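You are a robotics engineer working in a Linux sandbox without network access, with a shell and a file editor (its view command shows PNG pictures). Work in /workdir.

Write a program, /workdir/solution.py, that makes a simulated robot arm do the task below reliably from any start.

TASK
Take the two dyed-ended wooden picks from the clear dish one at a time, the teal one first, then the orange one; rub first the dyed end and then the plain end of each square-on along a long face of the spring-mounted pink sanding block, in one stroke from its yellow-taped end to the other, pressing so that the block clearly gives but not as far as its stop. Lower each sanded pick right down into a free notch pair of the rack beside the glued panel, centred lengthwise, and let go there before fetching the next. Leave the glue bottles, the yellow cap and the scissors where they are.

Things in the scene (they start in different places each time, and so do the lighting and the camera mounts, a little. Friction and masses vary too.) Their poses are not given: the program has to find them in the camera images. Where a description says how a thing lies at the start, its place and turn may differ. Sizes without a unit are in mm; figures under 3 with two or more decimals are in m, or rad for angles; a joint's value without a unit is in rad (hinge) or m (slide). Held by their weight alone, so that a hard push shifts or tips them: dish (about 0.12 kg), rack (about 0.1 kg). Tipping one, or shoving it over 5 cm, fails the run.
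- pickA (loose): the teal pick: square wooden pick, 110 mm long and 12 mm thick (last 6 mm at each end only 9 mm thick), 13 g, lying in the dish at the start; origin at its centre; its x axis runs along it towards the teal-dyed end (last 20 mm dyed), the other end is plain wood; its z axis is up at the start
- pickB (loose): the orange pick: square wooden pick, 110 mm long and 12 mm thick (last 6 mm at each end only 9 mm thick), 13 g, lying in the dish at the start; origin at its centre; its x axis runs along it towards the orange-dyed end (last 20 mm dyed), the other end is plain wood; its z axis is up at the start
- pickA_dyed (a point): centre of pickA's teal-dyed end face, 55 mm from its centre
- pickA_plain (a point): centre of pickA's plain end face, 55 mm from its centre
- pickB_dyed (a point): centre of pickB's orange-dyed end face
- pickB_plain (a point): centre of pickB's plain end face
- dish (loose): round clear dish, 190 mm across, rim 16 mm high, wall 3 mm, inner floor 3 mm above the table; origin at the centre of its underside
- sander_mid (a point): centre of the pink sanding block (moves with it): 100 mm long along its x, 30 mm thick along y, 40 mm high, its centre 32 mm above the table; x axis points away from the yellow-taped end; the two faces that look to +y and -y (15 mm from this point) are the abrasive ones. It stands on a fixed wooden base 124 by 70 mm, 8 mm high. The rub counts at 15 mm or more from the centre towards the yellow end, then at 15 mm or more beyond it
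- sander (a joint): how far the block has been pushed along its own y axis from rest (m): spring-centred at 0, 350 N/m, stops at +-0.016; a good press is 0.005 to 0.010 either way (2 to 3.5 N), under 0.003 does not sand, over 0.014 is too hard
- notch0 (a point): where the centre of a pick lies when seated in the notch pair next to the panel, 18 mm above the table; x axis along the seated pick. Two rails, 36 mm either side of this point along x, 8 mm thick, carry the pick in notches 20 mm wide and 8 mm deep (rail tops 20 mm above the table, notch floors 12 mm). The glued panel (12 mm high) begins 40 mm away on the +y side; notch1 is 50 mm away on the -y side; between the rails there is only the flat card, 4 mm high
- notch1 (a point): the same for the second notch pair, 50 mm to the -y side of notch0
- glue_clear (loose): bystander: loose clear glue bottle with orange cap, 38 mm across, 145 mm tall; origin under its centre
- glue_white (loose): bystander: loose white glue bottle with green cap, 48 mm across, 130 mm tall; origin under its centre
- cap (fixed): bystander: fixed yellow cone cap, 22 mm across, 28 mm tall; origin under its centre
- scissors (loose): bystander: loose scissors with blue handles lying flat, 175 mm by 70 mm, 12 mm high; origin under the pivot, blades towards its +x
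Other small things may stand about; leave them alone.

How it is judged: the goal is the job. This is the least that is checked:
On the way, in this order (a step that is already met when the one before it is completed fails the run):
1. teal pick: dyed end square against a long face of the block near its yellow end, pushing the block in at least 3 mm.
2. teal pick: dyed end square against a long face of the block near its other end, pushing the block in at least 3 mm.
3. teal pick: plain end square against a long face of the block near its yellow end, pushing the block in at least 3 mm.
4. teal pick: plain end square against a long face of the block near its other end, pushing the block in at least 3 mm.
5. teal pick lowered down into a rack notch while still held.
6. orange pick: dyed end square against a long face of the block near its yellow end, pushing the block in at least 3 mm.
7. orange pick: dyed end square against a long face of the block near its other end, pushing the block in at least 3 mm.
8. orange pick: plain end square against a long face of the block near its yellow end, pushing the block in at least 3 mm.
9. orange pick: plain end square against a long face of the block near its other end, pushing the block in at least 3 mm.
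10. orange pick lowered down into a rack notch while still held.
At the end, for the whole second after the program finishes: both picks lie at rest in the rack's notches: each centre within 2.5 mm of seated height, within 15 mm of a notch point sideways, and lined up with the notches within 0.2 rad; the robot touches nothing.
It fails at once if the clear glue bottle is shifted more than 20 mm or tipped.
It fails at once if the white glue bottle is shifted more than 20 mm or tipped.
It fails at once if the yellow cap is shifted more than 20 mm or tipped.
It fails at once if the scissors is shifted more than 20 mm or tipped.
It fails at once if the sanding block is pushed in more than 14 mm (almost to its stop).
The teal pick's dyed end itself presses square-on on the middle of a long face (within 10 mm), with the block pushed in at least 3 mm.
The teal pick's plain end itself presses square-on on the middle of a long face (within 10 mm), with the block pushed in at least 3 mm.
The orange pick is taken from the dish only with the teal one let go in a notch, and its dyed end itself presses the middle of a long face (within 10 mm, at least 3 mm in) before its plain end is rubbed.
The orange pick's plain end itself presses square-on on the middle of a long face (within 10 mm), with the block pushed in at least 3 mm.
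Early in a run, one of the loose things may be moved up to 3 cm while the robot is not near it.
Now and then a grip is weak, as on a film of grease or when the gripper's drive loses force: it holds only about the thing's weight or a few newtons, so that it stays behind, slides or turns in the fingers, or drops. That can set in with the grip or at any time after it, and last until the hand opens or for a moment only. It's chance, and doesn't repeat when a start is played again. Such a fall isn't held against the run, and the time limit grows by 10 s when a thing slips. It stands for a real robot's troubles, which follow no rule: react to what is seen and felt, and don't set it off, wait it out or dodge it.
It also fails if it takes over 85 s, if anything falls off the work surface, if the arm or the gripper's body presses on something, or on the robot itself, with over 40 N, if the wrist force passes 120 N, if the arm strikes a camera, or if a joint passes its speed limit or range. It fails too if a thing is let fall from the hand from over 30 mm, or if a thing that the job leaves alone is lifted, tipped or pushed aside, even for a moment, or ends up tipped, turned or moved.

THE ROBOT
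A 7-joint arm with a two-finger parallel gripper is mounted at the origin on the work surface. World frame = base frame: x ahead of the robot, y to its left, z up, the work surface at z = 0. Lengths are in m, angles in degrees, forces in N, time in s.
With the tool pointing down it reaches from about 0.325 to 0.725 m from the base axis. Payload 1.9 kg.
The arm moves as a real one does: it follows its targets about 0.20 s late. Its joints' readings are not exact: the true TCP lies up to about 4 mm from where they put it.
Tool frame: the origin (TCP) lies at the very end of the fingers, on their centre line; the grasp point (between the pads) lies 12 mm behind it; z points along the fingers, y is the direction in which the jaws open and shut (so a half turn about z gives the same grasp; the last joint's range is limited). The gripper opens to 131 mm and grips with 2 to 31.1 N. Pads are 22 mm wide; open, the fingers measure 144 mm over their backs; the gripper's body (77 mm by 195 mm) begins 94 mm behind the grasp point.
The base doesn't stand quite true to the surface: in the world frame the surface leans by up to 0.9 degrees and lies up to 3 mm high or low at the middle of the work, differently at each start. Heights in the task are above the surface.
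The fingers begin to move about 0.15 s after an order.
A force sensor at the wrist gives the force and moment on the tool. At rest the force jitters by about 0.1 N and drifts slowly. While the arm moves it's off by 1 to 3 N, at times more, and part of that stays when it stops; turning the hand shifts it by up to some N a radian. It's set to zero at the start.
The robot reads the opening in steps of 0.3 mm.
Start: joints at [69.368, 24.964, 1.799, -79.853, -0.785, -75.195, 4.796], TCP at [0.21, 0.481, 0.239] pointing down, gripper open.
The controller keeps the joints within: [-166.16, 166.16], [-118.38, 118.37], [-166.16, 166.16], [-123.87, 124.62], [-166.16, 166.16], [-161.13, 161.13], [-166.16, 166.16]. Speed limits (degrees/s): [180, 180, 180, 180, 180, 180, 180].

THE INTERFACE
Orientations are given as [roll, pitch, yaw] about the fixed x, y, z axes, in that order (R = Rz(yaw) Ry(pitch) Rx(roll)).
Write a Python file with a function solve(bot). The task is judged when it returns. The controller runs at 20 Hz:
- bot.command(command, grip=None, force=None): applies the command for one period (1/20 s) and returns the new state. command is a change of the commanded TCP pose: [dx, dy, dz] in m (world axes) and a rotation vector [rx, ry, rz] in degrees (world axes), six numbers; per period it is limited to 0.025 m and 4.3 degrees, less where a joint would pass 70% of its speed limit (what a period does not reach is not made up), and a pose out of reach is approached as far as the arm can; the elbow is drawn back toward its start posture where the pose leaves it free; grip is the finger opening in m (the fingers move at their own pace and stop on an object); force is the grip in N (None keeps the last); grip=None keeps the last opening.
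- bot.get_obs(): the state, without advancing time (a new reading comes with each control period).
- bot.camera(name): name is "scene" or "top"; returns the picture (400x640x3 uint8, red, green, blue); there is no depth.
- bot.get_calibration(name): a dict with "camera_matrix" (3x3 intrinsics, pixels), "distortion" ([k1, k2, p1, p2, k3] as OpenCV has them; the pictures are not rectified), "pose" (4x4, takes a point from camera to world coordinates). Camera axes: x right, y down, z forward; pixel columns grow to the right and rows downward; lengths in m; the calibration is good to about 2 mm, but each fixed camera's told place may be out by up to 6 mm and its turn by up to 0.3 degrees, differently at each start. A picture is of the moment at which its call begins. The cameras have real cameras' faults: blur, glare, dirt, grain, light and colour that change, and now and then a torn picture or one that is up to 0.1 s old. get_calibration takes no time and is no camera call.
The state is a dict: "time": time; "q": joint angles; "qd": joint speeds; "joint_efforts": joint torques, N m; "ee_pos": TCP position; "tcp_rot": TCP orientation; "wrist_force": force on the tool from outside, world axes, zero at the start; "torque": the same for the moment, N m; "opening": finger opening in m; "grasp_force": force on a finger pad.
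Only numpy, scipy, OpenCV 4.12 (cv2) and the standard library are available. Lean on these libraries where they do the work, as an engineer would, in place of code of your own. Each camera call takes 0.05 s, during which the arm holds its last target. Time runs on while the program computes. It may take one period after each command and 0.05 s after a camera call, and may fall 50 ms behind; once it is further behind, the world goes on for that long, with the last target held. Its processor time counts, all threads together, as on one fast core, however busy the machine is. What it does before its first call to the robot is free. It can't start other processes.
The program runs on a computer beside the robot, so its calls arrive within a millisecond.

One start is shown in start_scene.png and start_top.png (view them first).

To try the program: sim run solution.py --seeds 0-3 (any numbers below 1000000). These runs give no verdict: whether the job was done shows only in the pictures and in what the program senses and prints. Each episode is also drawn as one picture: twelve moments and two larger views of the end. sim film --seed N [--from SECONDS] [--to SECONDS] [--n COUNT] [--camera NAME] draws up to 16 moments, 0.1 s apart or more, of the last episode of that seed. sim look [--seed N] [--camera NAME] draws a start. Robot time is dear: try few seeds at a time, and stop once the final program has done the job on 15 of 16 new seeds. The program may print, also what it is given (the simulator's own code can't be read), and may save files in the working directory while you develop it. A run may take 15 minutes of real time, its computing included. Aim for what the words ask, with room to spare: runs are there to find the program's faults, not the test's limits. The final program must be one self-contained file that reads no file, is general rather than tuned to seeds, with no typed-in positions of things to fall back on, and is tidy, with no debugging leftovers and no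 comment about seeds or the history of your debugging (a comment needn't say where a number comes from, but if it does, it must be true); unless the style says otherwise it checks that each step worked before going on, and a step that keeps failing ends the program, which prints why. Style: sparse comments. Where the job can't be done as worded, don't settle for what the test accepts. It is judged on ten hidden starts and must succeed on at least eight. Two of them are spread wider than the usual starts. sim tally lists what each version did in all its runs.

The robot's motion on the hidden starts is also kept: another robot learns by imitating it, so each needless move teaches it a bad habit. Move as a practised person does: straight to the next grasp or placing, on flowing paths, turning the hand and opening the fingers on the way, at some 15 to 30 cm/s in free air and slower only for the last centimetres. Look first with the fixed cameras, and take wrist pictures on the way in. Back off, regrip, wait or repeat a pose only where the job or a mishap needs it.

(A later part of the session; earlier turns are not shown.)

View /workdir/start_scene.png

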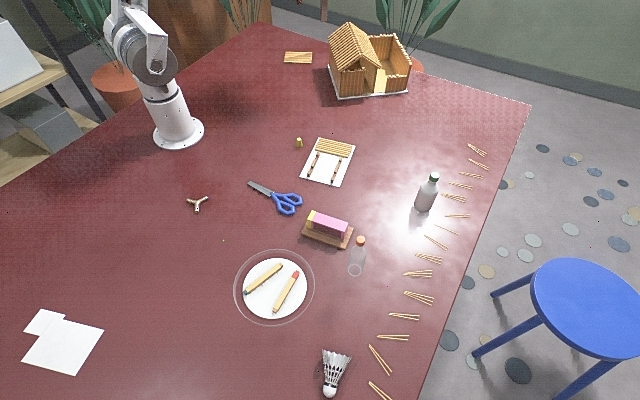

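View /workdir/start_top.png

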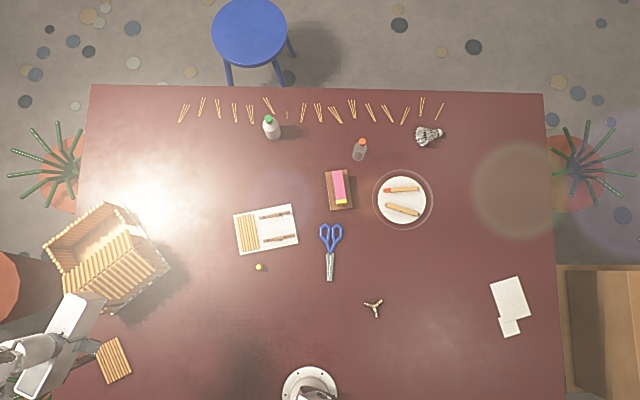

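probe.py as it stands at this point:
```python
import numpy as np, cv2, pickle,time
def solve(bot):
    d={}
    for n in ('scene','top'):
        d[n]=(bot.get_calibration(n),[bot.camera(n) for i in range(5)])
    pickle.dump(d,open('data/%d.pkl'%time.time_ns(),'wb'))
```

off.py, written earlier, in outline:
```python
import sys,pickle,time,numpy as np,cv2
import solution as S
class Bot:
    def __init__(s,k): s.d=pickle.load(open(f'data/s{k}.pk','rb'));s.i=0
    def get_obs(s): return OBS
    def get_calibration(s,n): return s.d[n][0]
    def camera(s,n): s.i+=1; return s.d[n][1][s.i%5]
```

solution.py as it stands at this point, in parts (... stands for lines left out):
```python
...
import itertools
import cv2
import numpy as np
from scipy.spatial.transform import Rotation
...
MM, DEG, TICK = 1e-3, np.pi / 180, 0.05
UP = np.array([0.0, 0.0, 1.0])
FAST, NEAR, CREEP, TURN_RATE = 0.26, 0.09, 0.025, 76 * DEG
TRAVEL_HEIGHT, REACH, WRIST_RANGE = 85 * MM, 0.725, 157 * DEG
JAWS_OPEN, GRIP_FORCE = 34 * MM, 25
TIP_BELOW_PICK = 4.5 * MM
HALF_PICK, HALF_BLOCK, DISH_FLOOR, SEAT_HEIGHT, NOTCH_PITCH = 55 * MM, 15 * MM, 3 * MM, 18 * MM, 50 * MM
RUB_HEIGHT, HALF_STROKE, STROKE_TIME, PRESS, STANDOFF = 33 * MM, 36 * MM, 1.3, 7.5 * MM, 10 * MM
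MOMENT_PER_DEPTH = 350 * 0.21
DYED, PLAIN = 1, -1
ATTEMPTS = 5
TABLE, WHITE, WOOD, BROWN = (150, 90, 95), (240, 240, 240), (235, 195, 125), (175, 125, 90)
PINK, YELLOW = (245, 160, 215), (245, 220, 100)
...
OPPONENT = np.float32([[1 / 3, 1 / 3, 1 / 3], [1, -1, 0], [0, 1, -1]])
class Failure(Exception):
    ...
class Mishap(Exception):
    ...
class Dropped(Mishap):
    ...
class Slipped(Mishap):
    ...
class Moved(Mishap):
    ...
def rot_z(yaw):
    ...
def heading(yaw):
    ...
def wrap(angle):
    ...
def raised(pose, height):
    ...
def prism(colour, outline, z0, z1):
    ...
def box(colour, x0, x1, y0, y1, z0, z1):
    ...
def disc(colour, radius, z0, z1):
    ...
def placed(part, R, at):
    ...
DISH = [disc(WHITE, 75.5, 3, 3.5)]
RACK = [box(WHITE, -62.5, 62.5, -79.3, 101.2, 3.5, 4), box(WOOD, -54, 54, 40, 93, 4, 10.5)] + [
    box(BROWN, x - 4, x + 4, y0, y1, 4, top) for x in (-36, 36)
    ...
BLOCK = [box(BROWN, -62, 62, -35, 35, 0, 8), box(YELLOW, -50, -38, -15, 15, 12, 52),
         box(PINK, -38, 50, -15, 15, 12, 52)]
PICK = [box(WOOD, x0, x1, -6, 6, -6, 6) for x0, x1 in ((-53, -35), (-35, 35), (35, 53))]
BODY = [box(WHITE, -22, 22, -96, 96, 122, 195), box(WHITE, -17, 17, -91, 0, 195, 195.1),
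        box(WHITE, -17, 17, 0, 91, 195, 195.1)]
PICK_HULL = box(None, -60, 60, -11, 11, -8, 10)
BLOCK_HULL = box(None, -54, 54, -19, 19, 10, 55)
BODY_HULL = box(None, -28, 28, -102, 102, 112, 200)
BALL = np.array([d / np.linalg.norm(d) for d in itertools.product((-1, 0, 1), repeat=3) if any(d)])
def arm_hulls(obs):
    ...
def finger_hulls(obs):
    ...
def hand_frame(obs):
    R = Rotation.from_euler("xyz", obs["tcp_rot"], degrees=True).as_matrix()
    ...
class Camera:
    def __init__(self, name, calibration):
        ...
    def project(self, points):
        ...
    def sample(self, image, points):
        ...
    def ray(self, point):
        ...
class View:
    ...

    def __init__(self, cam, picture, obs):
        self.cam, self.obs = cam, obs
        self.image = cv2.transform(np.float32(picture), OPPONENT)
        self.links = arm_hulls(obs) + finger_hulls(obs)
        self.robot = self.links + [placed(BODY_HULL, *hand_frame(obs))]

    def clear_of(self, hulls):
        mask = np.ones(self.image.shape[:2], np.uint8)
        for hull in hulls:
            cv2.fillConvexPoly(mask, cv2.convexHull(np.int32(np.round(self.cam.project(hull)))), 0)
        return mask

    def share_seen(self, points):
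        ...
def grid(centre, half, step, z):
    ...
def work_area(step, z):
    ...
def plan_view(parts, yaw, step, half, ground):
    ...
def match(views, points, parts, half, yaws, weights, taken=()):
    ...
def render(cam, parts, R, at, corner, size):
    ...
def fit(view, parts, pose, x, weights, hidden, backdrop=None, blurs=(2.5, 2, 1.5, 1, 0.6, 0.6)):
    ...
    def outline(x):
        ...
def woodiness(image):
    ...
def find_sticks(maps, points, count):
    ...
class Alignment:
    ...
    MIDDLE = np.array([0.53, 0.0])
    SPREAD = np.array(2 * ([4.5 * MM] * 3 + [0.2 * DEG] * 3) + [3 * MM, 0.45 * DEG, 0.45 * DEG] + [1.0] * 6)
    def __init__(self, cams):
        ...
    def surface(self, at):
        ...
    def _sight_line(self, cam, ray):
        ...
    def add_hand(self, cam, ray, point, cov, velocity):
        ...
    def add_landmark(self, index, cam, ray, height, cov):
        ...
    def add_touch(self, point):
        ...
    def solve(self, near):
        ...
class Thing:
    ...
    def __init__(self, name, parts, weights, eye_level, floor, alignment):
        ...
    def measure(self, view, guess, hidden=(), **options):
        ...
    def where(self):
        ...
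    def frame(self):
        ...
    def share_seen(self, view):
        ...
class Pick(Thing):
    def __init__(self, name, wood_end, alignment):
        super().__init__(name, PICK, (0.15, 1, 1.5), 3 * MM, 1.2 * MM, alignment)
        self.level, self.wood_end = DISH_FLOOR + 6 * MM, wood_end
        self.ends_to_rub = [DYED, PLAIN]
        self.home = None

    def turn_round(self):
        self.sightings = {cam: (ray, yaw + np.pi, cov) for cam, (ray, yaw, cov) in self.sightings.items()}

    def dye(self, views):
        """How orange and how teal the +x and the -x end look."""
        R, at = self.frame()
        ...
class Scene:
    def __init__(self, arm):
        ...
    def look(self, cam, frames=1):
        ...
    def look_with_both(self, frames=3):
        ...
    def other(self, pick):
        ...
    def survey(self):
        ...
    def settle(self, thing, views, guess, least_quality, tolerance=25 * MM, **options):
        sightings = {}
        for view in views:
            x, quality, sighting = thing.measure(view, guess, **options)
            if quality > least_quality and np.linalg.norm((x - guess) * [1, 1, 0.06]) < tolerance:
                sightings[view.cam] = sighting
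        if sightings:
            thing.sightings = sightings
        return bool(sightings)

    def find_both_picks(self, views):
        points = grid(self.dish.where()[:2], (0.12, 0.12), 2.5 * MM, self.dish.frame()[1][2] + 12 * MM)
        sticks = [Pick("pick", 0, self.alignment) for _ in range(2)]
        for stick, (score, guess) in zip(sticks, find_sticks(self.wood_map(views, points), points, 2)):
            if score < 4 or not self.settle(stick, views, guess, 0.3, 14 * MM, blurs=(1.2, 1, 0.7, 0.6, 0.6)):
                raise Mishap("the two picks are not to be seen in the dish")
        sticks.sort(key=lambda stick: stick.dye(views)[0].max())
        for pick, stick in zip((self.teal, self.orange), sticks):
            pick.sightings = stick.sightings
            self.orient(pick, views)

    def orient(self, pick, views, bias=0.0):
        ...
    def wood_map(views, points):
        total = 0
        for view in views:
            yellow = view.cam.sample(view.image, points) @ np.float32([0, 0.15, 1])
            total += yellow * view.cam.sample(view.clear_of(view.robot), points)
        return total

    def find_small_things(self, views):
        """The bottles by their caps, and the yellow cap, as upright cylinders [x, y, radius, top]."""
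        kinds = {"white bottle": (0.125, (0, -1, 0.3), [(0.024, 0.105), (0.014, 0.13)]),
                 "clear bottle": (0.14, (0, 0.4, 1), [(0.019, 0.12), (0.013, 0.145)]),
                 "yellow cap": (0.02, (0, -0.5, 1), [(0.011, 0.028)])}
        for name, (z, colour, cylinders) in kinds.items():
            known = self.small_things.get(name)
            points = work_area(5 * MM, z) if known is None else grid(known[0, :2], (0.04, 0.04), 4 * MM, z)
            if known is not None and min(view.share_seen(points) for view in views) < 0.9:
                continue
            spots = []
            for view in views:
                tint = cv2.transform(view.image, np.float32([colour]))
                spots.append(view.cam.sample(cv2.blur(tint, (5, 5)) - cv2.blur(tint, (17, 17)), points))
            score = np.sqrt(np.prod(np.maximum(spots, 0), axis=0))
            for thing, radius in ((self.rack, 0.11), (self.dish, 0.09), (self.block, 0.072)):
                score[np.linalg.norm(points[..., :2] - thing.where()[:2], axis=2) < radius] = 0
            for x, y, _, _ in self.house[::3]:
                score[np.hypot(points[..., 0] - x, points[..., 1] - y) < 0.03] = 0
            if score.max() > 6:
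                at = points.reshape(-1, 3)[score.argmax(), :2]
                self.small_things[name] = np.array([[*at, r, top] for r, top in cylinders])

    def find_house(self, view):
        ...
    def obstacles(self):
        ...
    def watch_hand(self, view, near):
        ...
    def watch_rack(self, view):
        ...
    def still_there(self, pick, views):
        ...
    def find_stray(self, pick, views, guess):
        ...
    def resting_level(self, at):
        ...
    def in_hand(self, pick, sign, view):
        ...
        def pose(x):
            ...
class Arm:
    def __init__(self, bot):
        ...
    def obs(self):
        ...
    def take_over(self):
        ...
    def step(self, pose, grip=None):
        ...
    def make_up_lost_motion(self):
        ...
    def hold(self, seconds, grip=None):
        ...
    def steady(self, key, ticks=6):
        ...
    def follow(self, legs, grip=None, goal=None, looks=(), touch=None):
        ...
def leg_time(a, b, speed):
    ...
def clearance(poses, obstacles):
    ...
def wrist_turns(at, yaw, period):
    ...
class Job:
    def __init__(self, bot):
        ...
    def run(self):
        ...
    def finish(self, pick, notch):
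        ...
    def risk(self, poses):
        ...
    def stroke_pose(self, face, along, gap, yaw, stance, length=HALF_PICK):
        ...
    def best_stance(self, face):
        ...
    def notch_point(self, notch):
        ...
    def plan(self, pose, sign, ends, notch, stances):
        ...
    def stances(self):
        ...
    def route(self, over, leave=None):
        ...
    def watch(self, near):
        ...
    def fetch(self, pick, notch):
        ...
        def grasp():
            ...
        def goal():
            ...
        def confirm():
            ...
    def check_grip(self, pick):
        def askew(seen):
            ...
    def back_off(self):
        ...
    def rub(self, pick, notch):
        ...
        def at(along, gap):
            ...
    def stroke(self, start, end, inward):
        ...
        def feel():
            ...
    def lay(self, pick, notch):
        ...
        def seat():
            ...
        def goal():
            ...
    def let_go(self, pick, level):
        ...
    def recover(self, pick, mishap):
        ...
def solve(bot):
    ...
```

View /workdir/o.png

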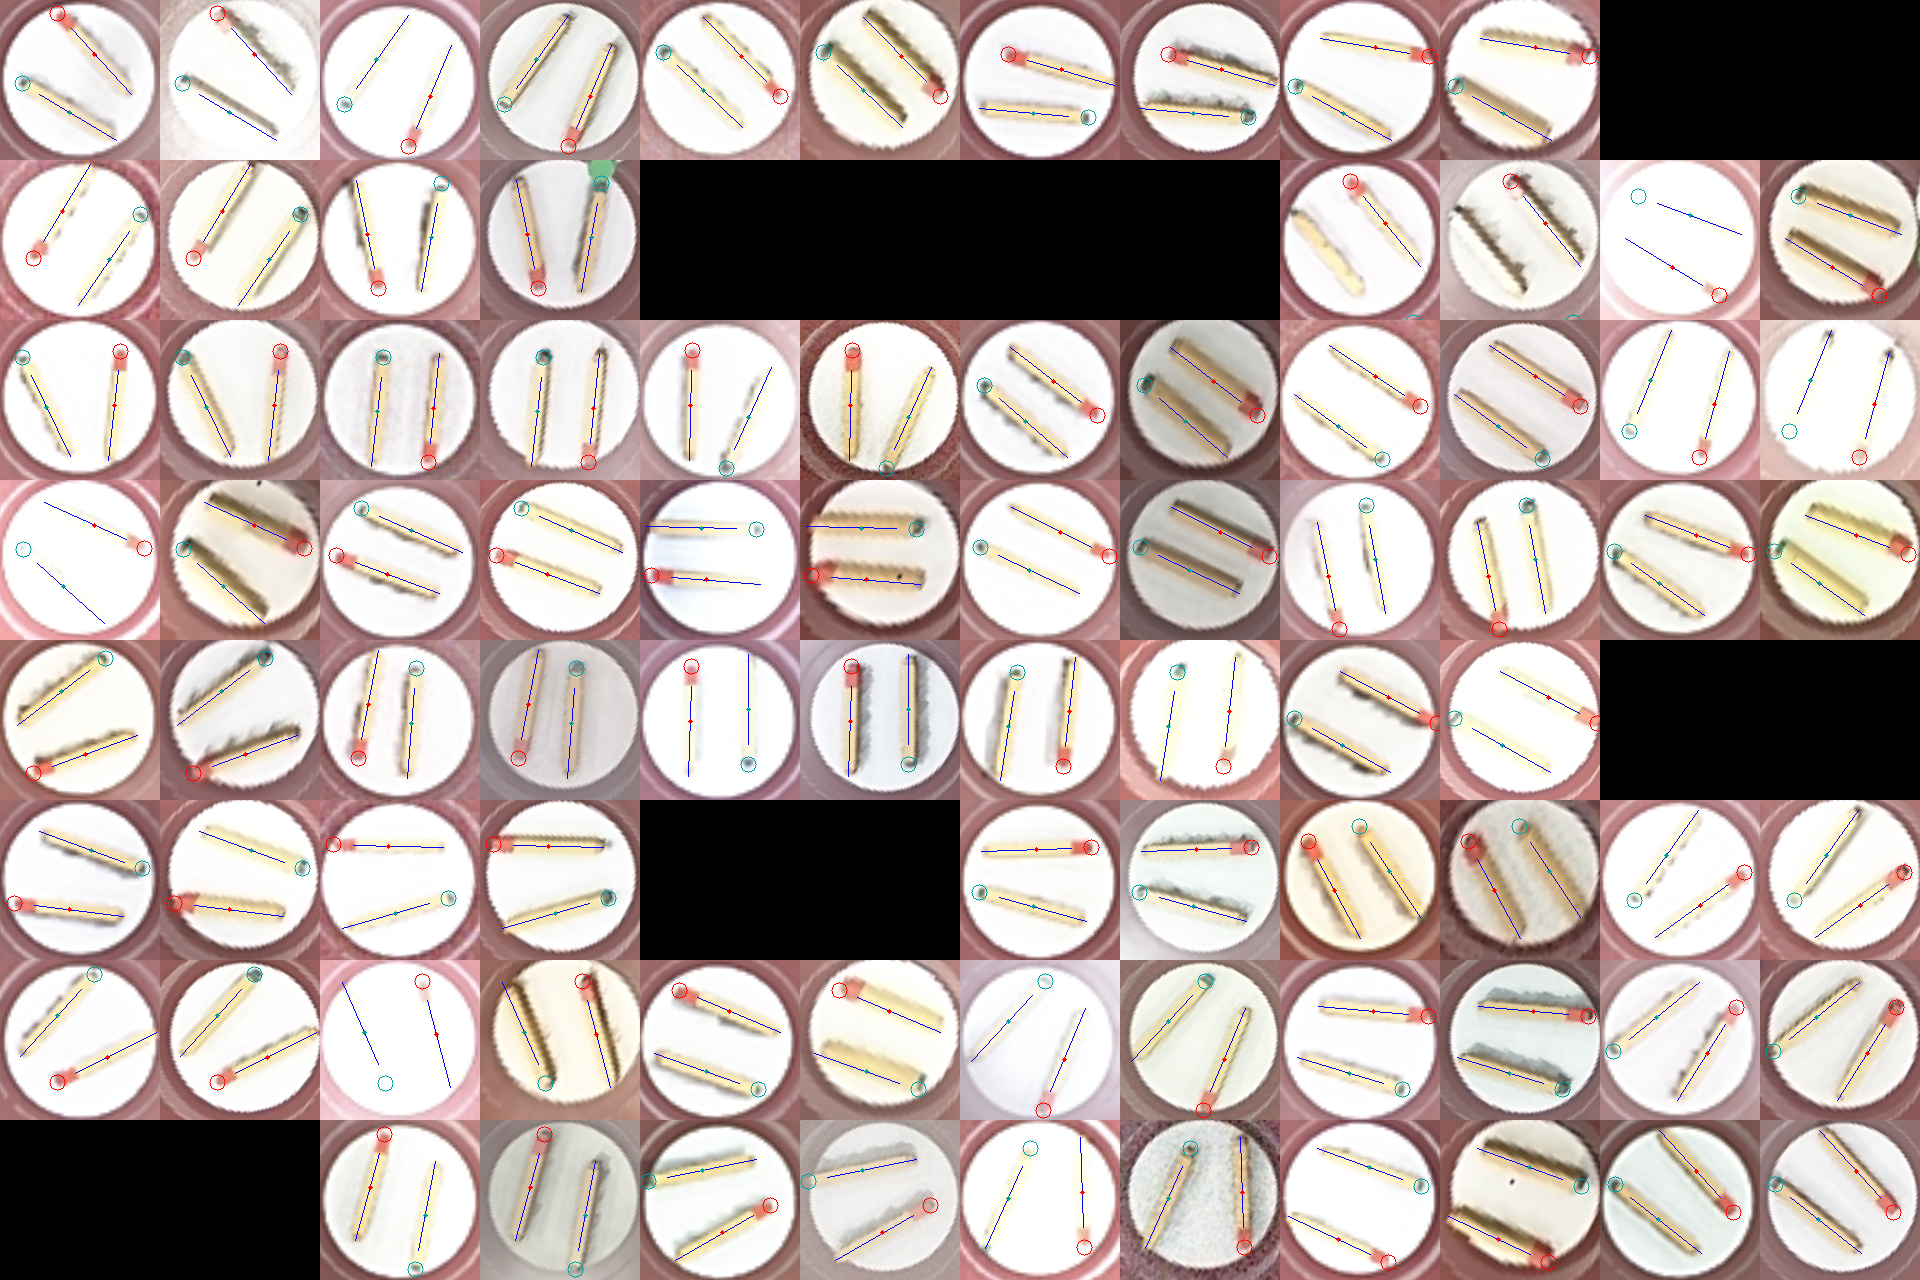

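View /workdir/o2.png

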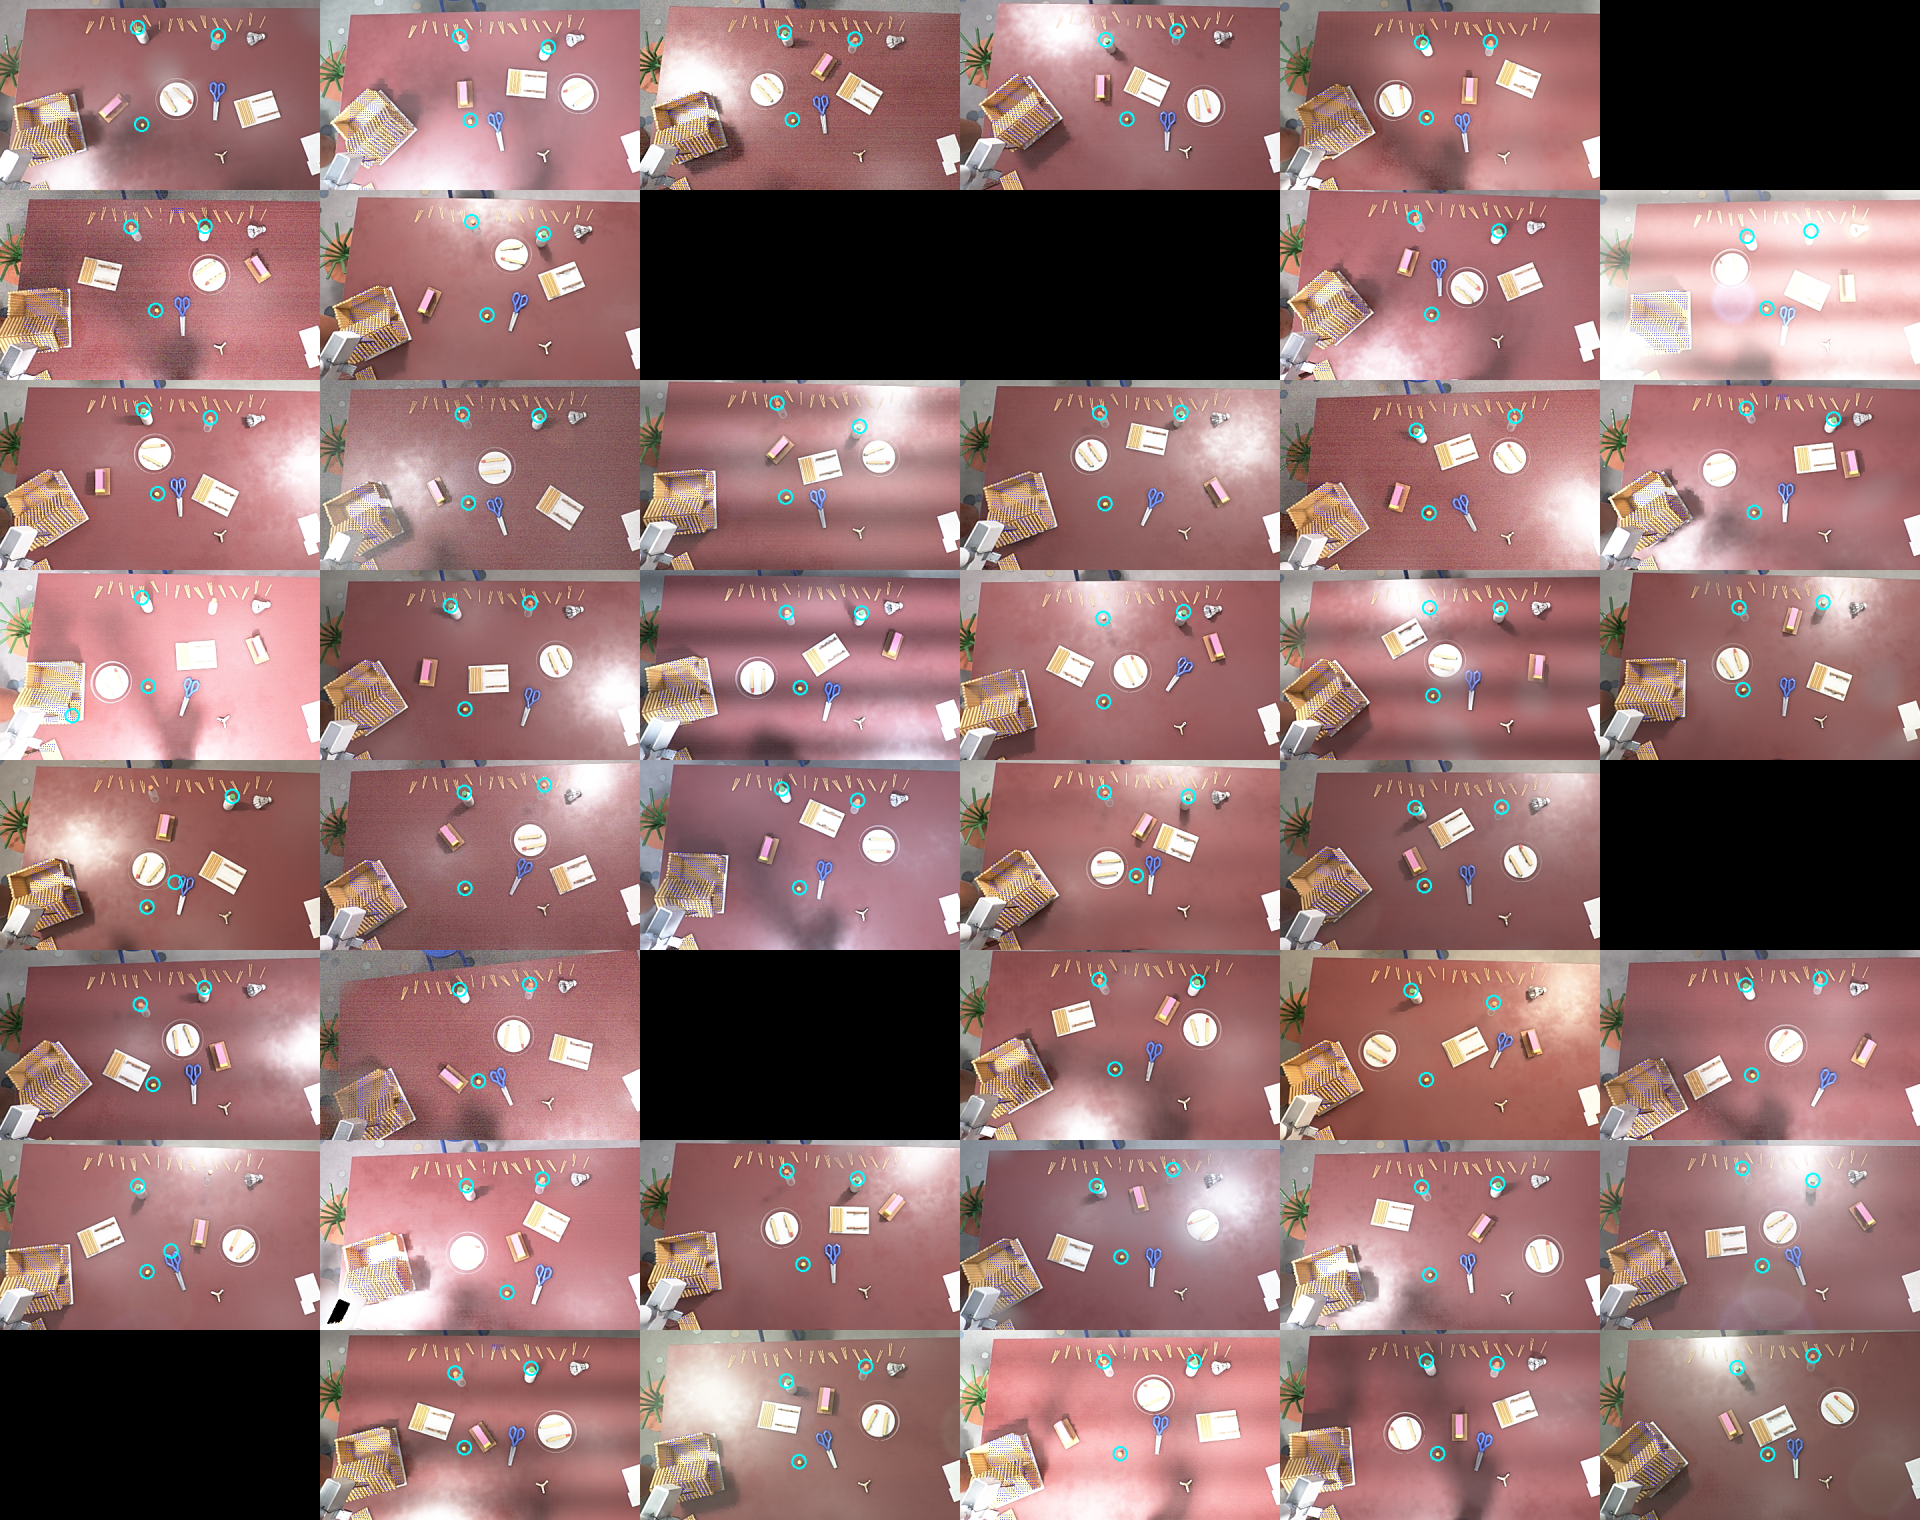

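```bash
cd /workdir; sed -i 's/range(5)/range(3)/' probe.py; for s in $(seq 48 119); do sim run probe.py --seeds $s >/dev/null; mv data/1?????*.pkl data/s$s.pk; done
python3 - <<'E'
import re
s=open('solution.py').read()
def rep(a,b,n=1):
    global s
    assert s.count(a)>=1,a
    s=s.replace(a,b)
rep('''        self.cam, self.obs = cam, obs
        self.image''','''        self.cam, self.picture, self.obs = cam, picture, obs
        self.image''')
rep('''    def clear_of(self, hulls):''','''    def without_thin_things(self, around):
        """The image with pick-sized things near a point wiped out."""
        u, v = np.clip(self.cam.project(around), 0, (639, 399)).astype(int)
        window = np.s_[max(v - 60, 0):v + 60, max(u - 60, 0):u + 60]
        image = self.image.copy()
        image[window] = cv2.transform(np.float32(cv2.medianBlur(self.picture[window].copy(), 17)), OPPONENT)
        return image

    def clear_of(self, hulls):''')
rep('''    def turn_round(self):''','''    def measure(self, view, guess, **options):
        return super().measure(view, guess, backdrop=view.without_thin_things(np.r_[guess[:2], 0]), **options)

    def turn_round(self):''')
rep('''np.linalg.norm((x - guess) * [1, 1, 0.06]) < tolerance''','''np.linalg.norm((x - guess)[:2]) < tolerance''')
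rep('''            yellow = view.cam.sample(view.image, points) @ np.float32([0, 0.15, 1])
            total += yellow * view''','''            yellow = view.cam.sample(view.image[..., 2], points)
            total += np.maximum(yellow - np.median(yellow), 0) * view''')
rep('''        for stick, (score, guess) in zip(sticks, find_sticks(self.wood_map(views, points), points, 2)):''','''        wood = self.wood_map(views, points) * (np.linalg.norm(points[..., :2] - self.dish.where()[:2], axis=2) < 0.095)
        for stick, (score, guess) in zip(sticks, find_sticks(wood, points, 2)):''')
rep('''                spots.append(view.cam.sample(cv2.blur(tint, (5, 5)) - cv2.blur(tint, (17, 17)), points))''','''                tint = np.maximum(tint, np.percentile(view.cam.sample(tint, points), 20))
                spots.append(view.cam.sample(cv2.blur(tint, (5, 5)) - cv2.blur(tint, (17, 17)), points))''')
rep("(0.14, (0, 0.4, 1)","(0.14, (0, 0.2, 1)")
open('solution.py','w').write(s)
E
sed -i 's/s.i%5/s.i%3/' off.py
cat > tips.py <<'E'
from off import *
D={}
for k in range(120):
    try:b,j=make(k)
    except S.Mishap as e: print(k,e);continue
    sc=j.scene;views=sc.look_with_both();p=sc.teal;R,at=p.frame()
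    P=S.grid((0,0),(.07,.014),.001,.004)@R.T+at
    D[k]=([v.cam.sample(v.picture,P) for v in views],[v.cam.sample(v.without_thin_things(at),P) for v in views],p.dye(views)[1])
    st=[int(sc.still_there(q,[sc.look(c)])) for q in (sc.teal,sc.orange) for c in sc.cams]
    if min(st)==0 or len(sc.small_things)<3 or min(v[0,0] for n,v in sc.small_things.items() if 'bot' in n)<.62:print(k,st,{n:v[0,:2]*100 for n,v in sc.small_things.items()})
pickle.dump(D,open('tips.pk','wb'))
t=[]
for k,(im,_,m) in sorted(D.items(),key=lambda e:e[1][2][0]-e[1][2][1]):
    a=cv2.resize(np.vstack(im),None,fx=1.6,fy=1.6);a=cv2.copyMakeBorder(a,12,0,0,4,0);cv2.putText(a,'%d  %d'%(k,m[0]-m[1]),(2,11),0,.4,(255,255,255));t.append(a)
t+=[t[0]*0]*(-len(t)%8)
cv2.imwrite('o.png',np.vstack([np.hstack(t[i:i+8]) for i in range(0,len(t),8)])[...,::-1])
E
export OMP_NUM_THREADS=1; python3 tips.py
```

View /workdir/o.png

```text
1 [1, 1, 0, 1] {'white bottle': array([ 71. , -20.5]), 'clear bottle': array([76., 17.]), 'yellow cap': array([41., 14.])}
5 [1, 1, 0, 0] {'white bottle': array([ 74. , -16.5]), 'clear bottle': array([74. , 13.5]), 'yellow cap': array([38.5, 11.5])}
10 [1, 1, 0, 0] {'white bottle': array([ 72.5, -17. ]), 'clear bottle': array([77., 19.]), 'yellow cap': array([36.5, 11.5])}
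34 [1, 1, 1, 0] {'white bottle': array([73.5, 21.5]), 'clear bottle': array([ 68.5, -14. ]), 'yellow cap': array([36. , 14.5])}
48 [1, 0, 1, 1] {'white bottle': array([75. , 17.5]), 'clear bottle': array([ 76.5, -22.5]), 'yellow cap': array([38. , 11.5])}
81 [1, 1, 0, 0] {'white bottle': array([72., 23.]), 'clear bottle': array([ 72.5, -21.5]), 'yellow cap': array([40.5,  7. ])}
94 [1, 1, 1, 0] {'white bottle': array([ 74.5, -14. ]), 'clear bottle': array([77., 19.]), 'yellow cap': array([40.5, 17. ])}
103 [1, 1, 1, 0] {'white bottle': array([ 69.5, -21. ]), 'clear bottle': array([76., 14.]), 'yellow cap': array([42. ,  8.5])}
```

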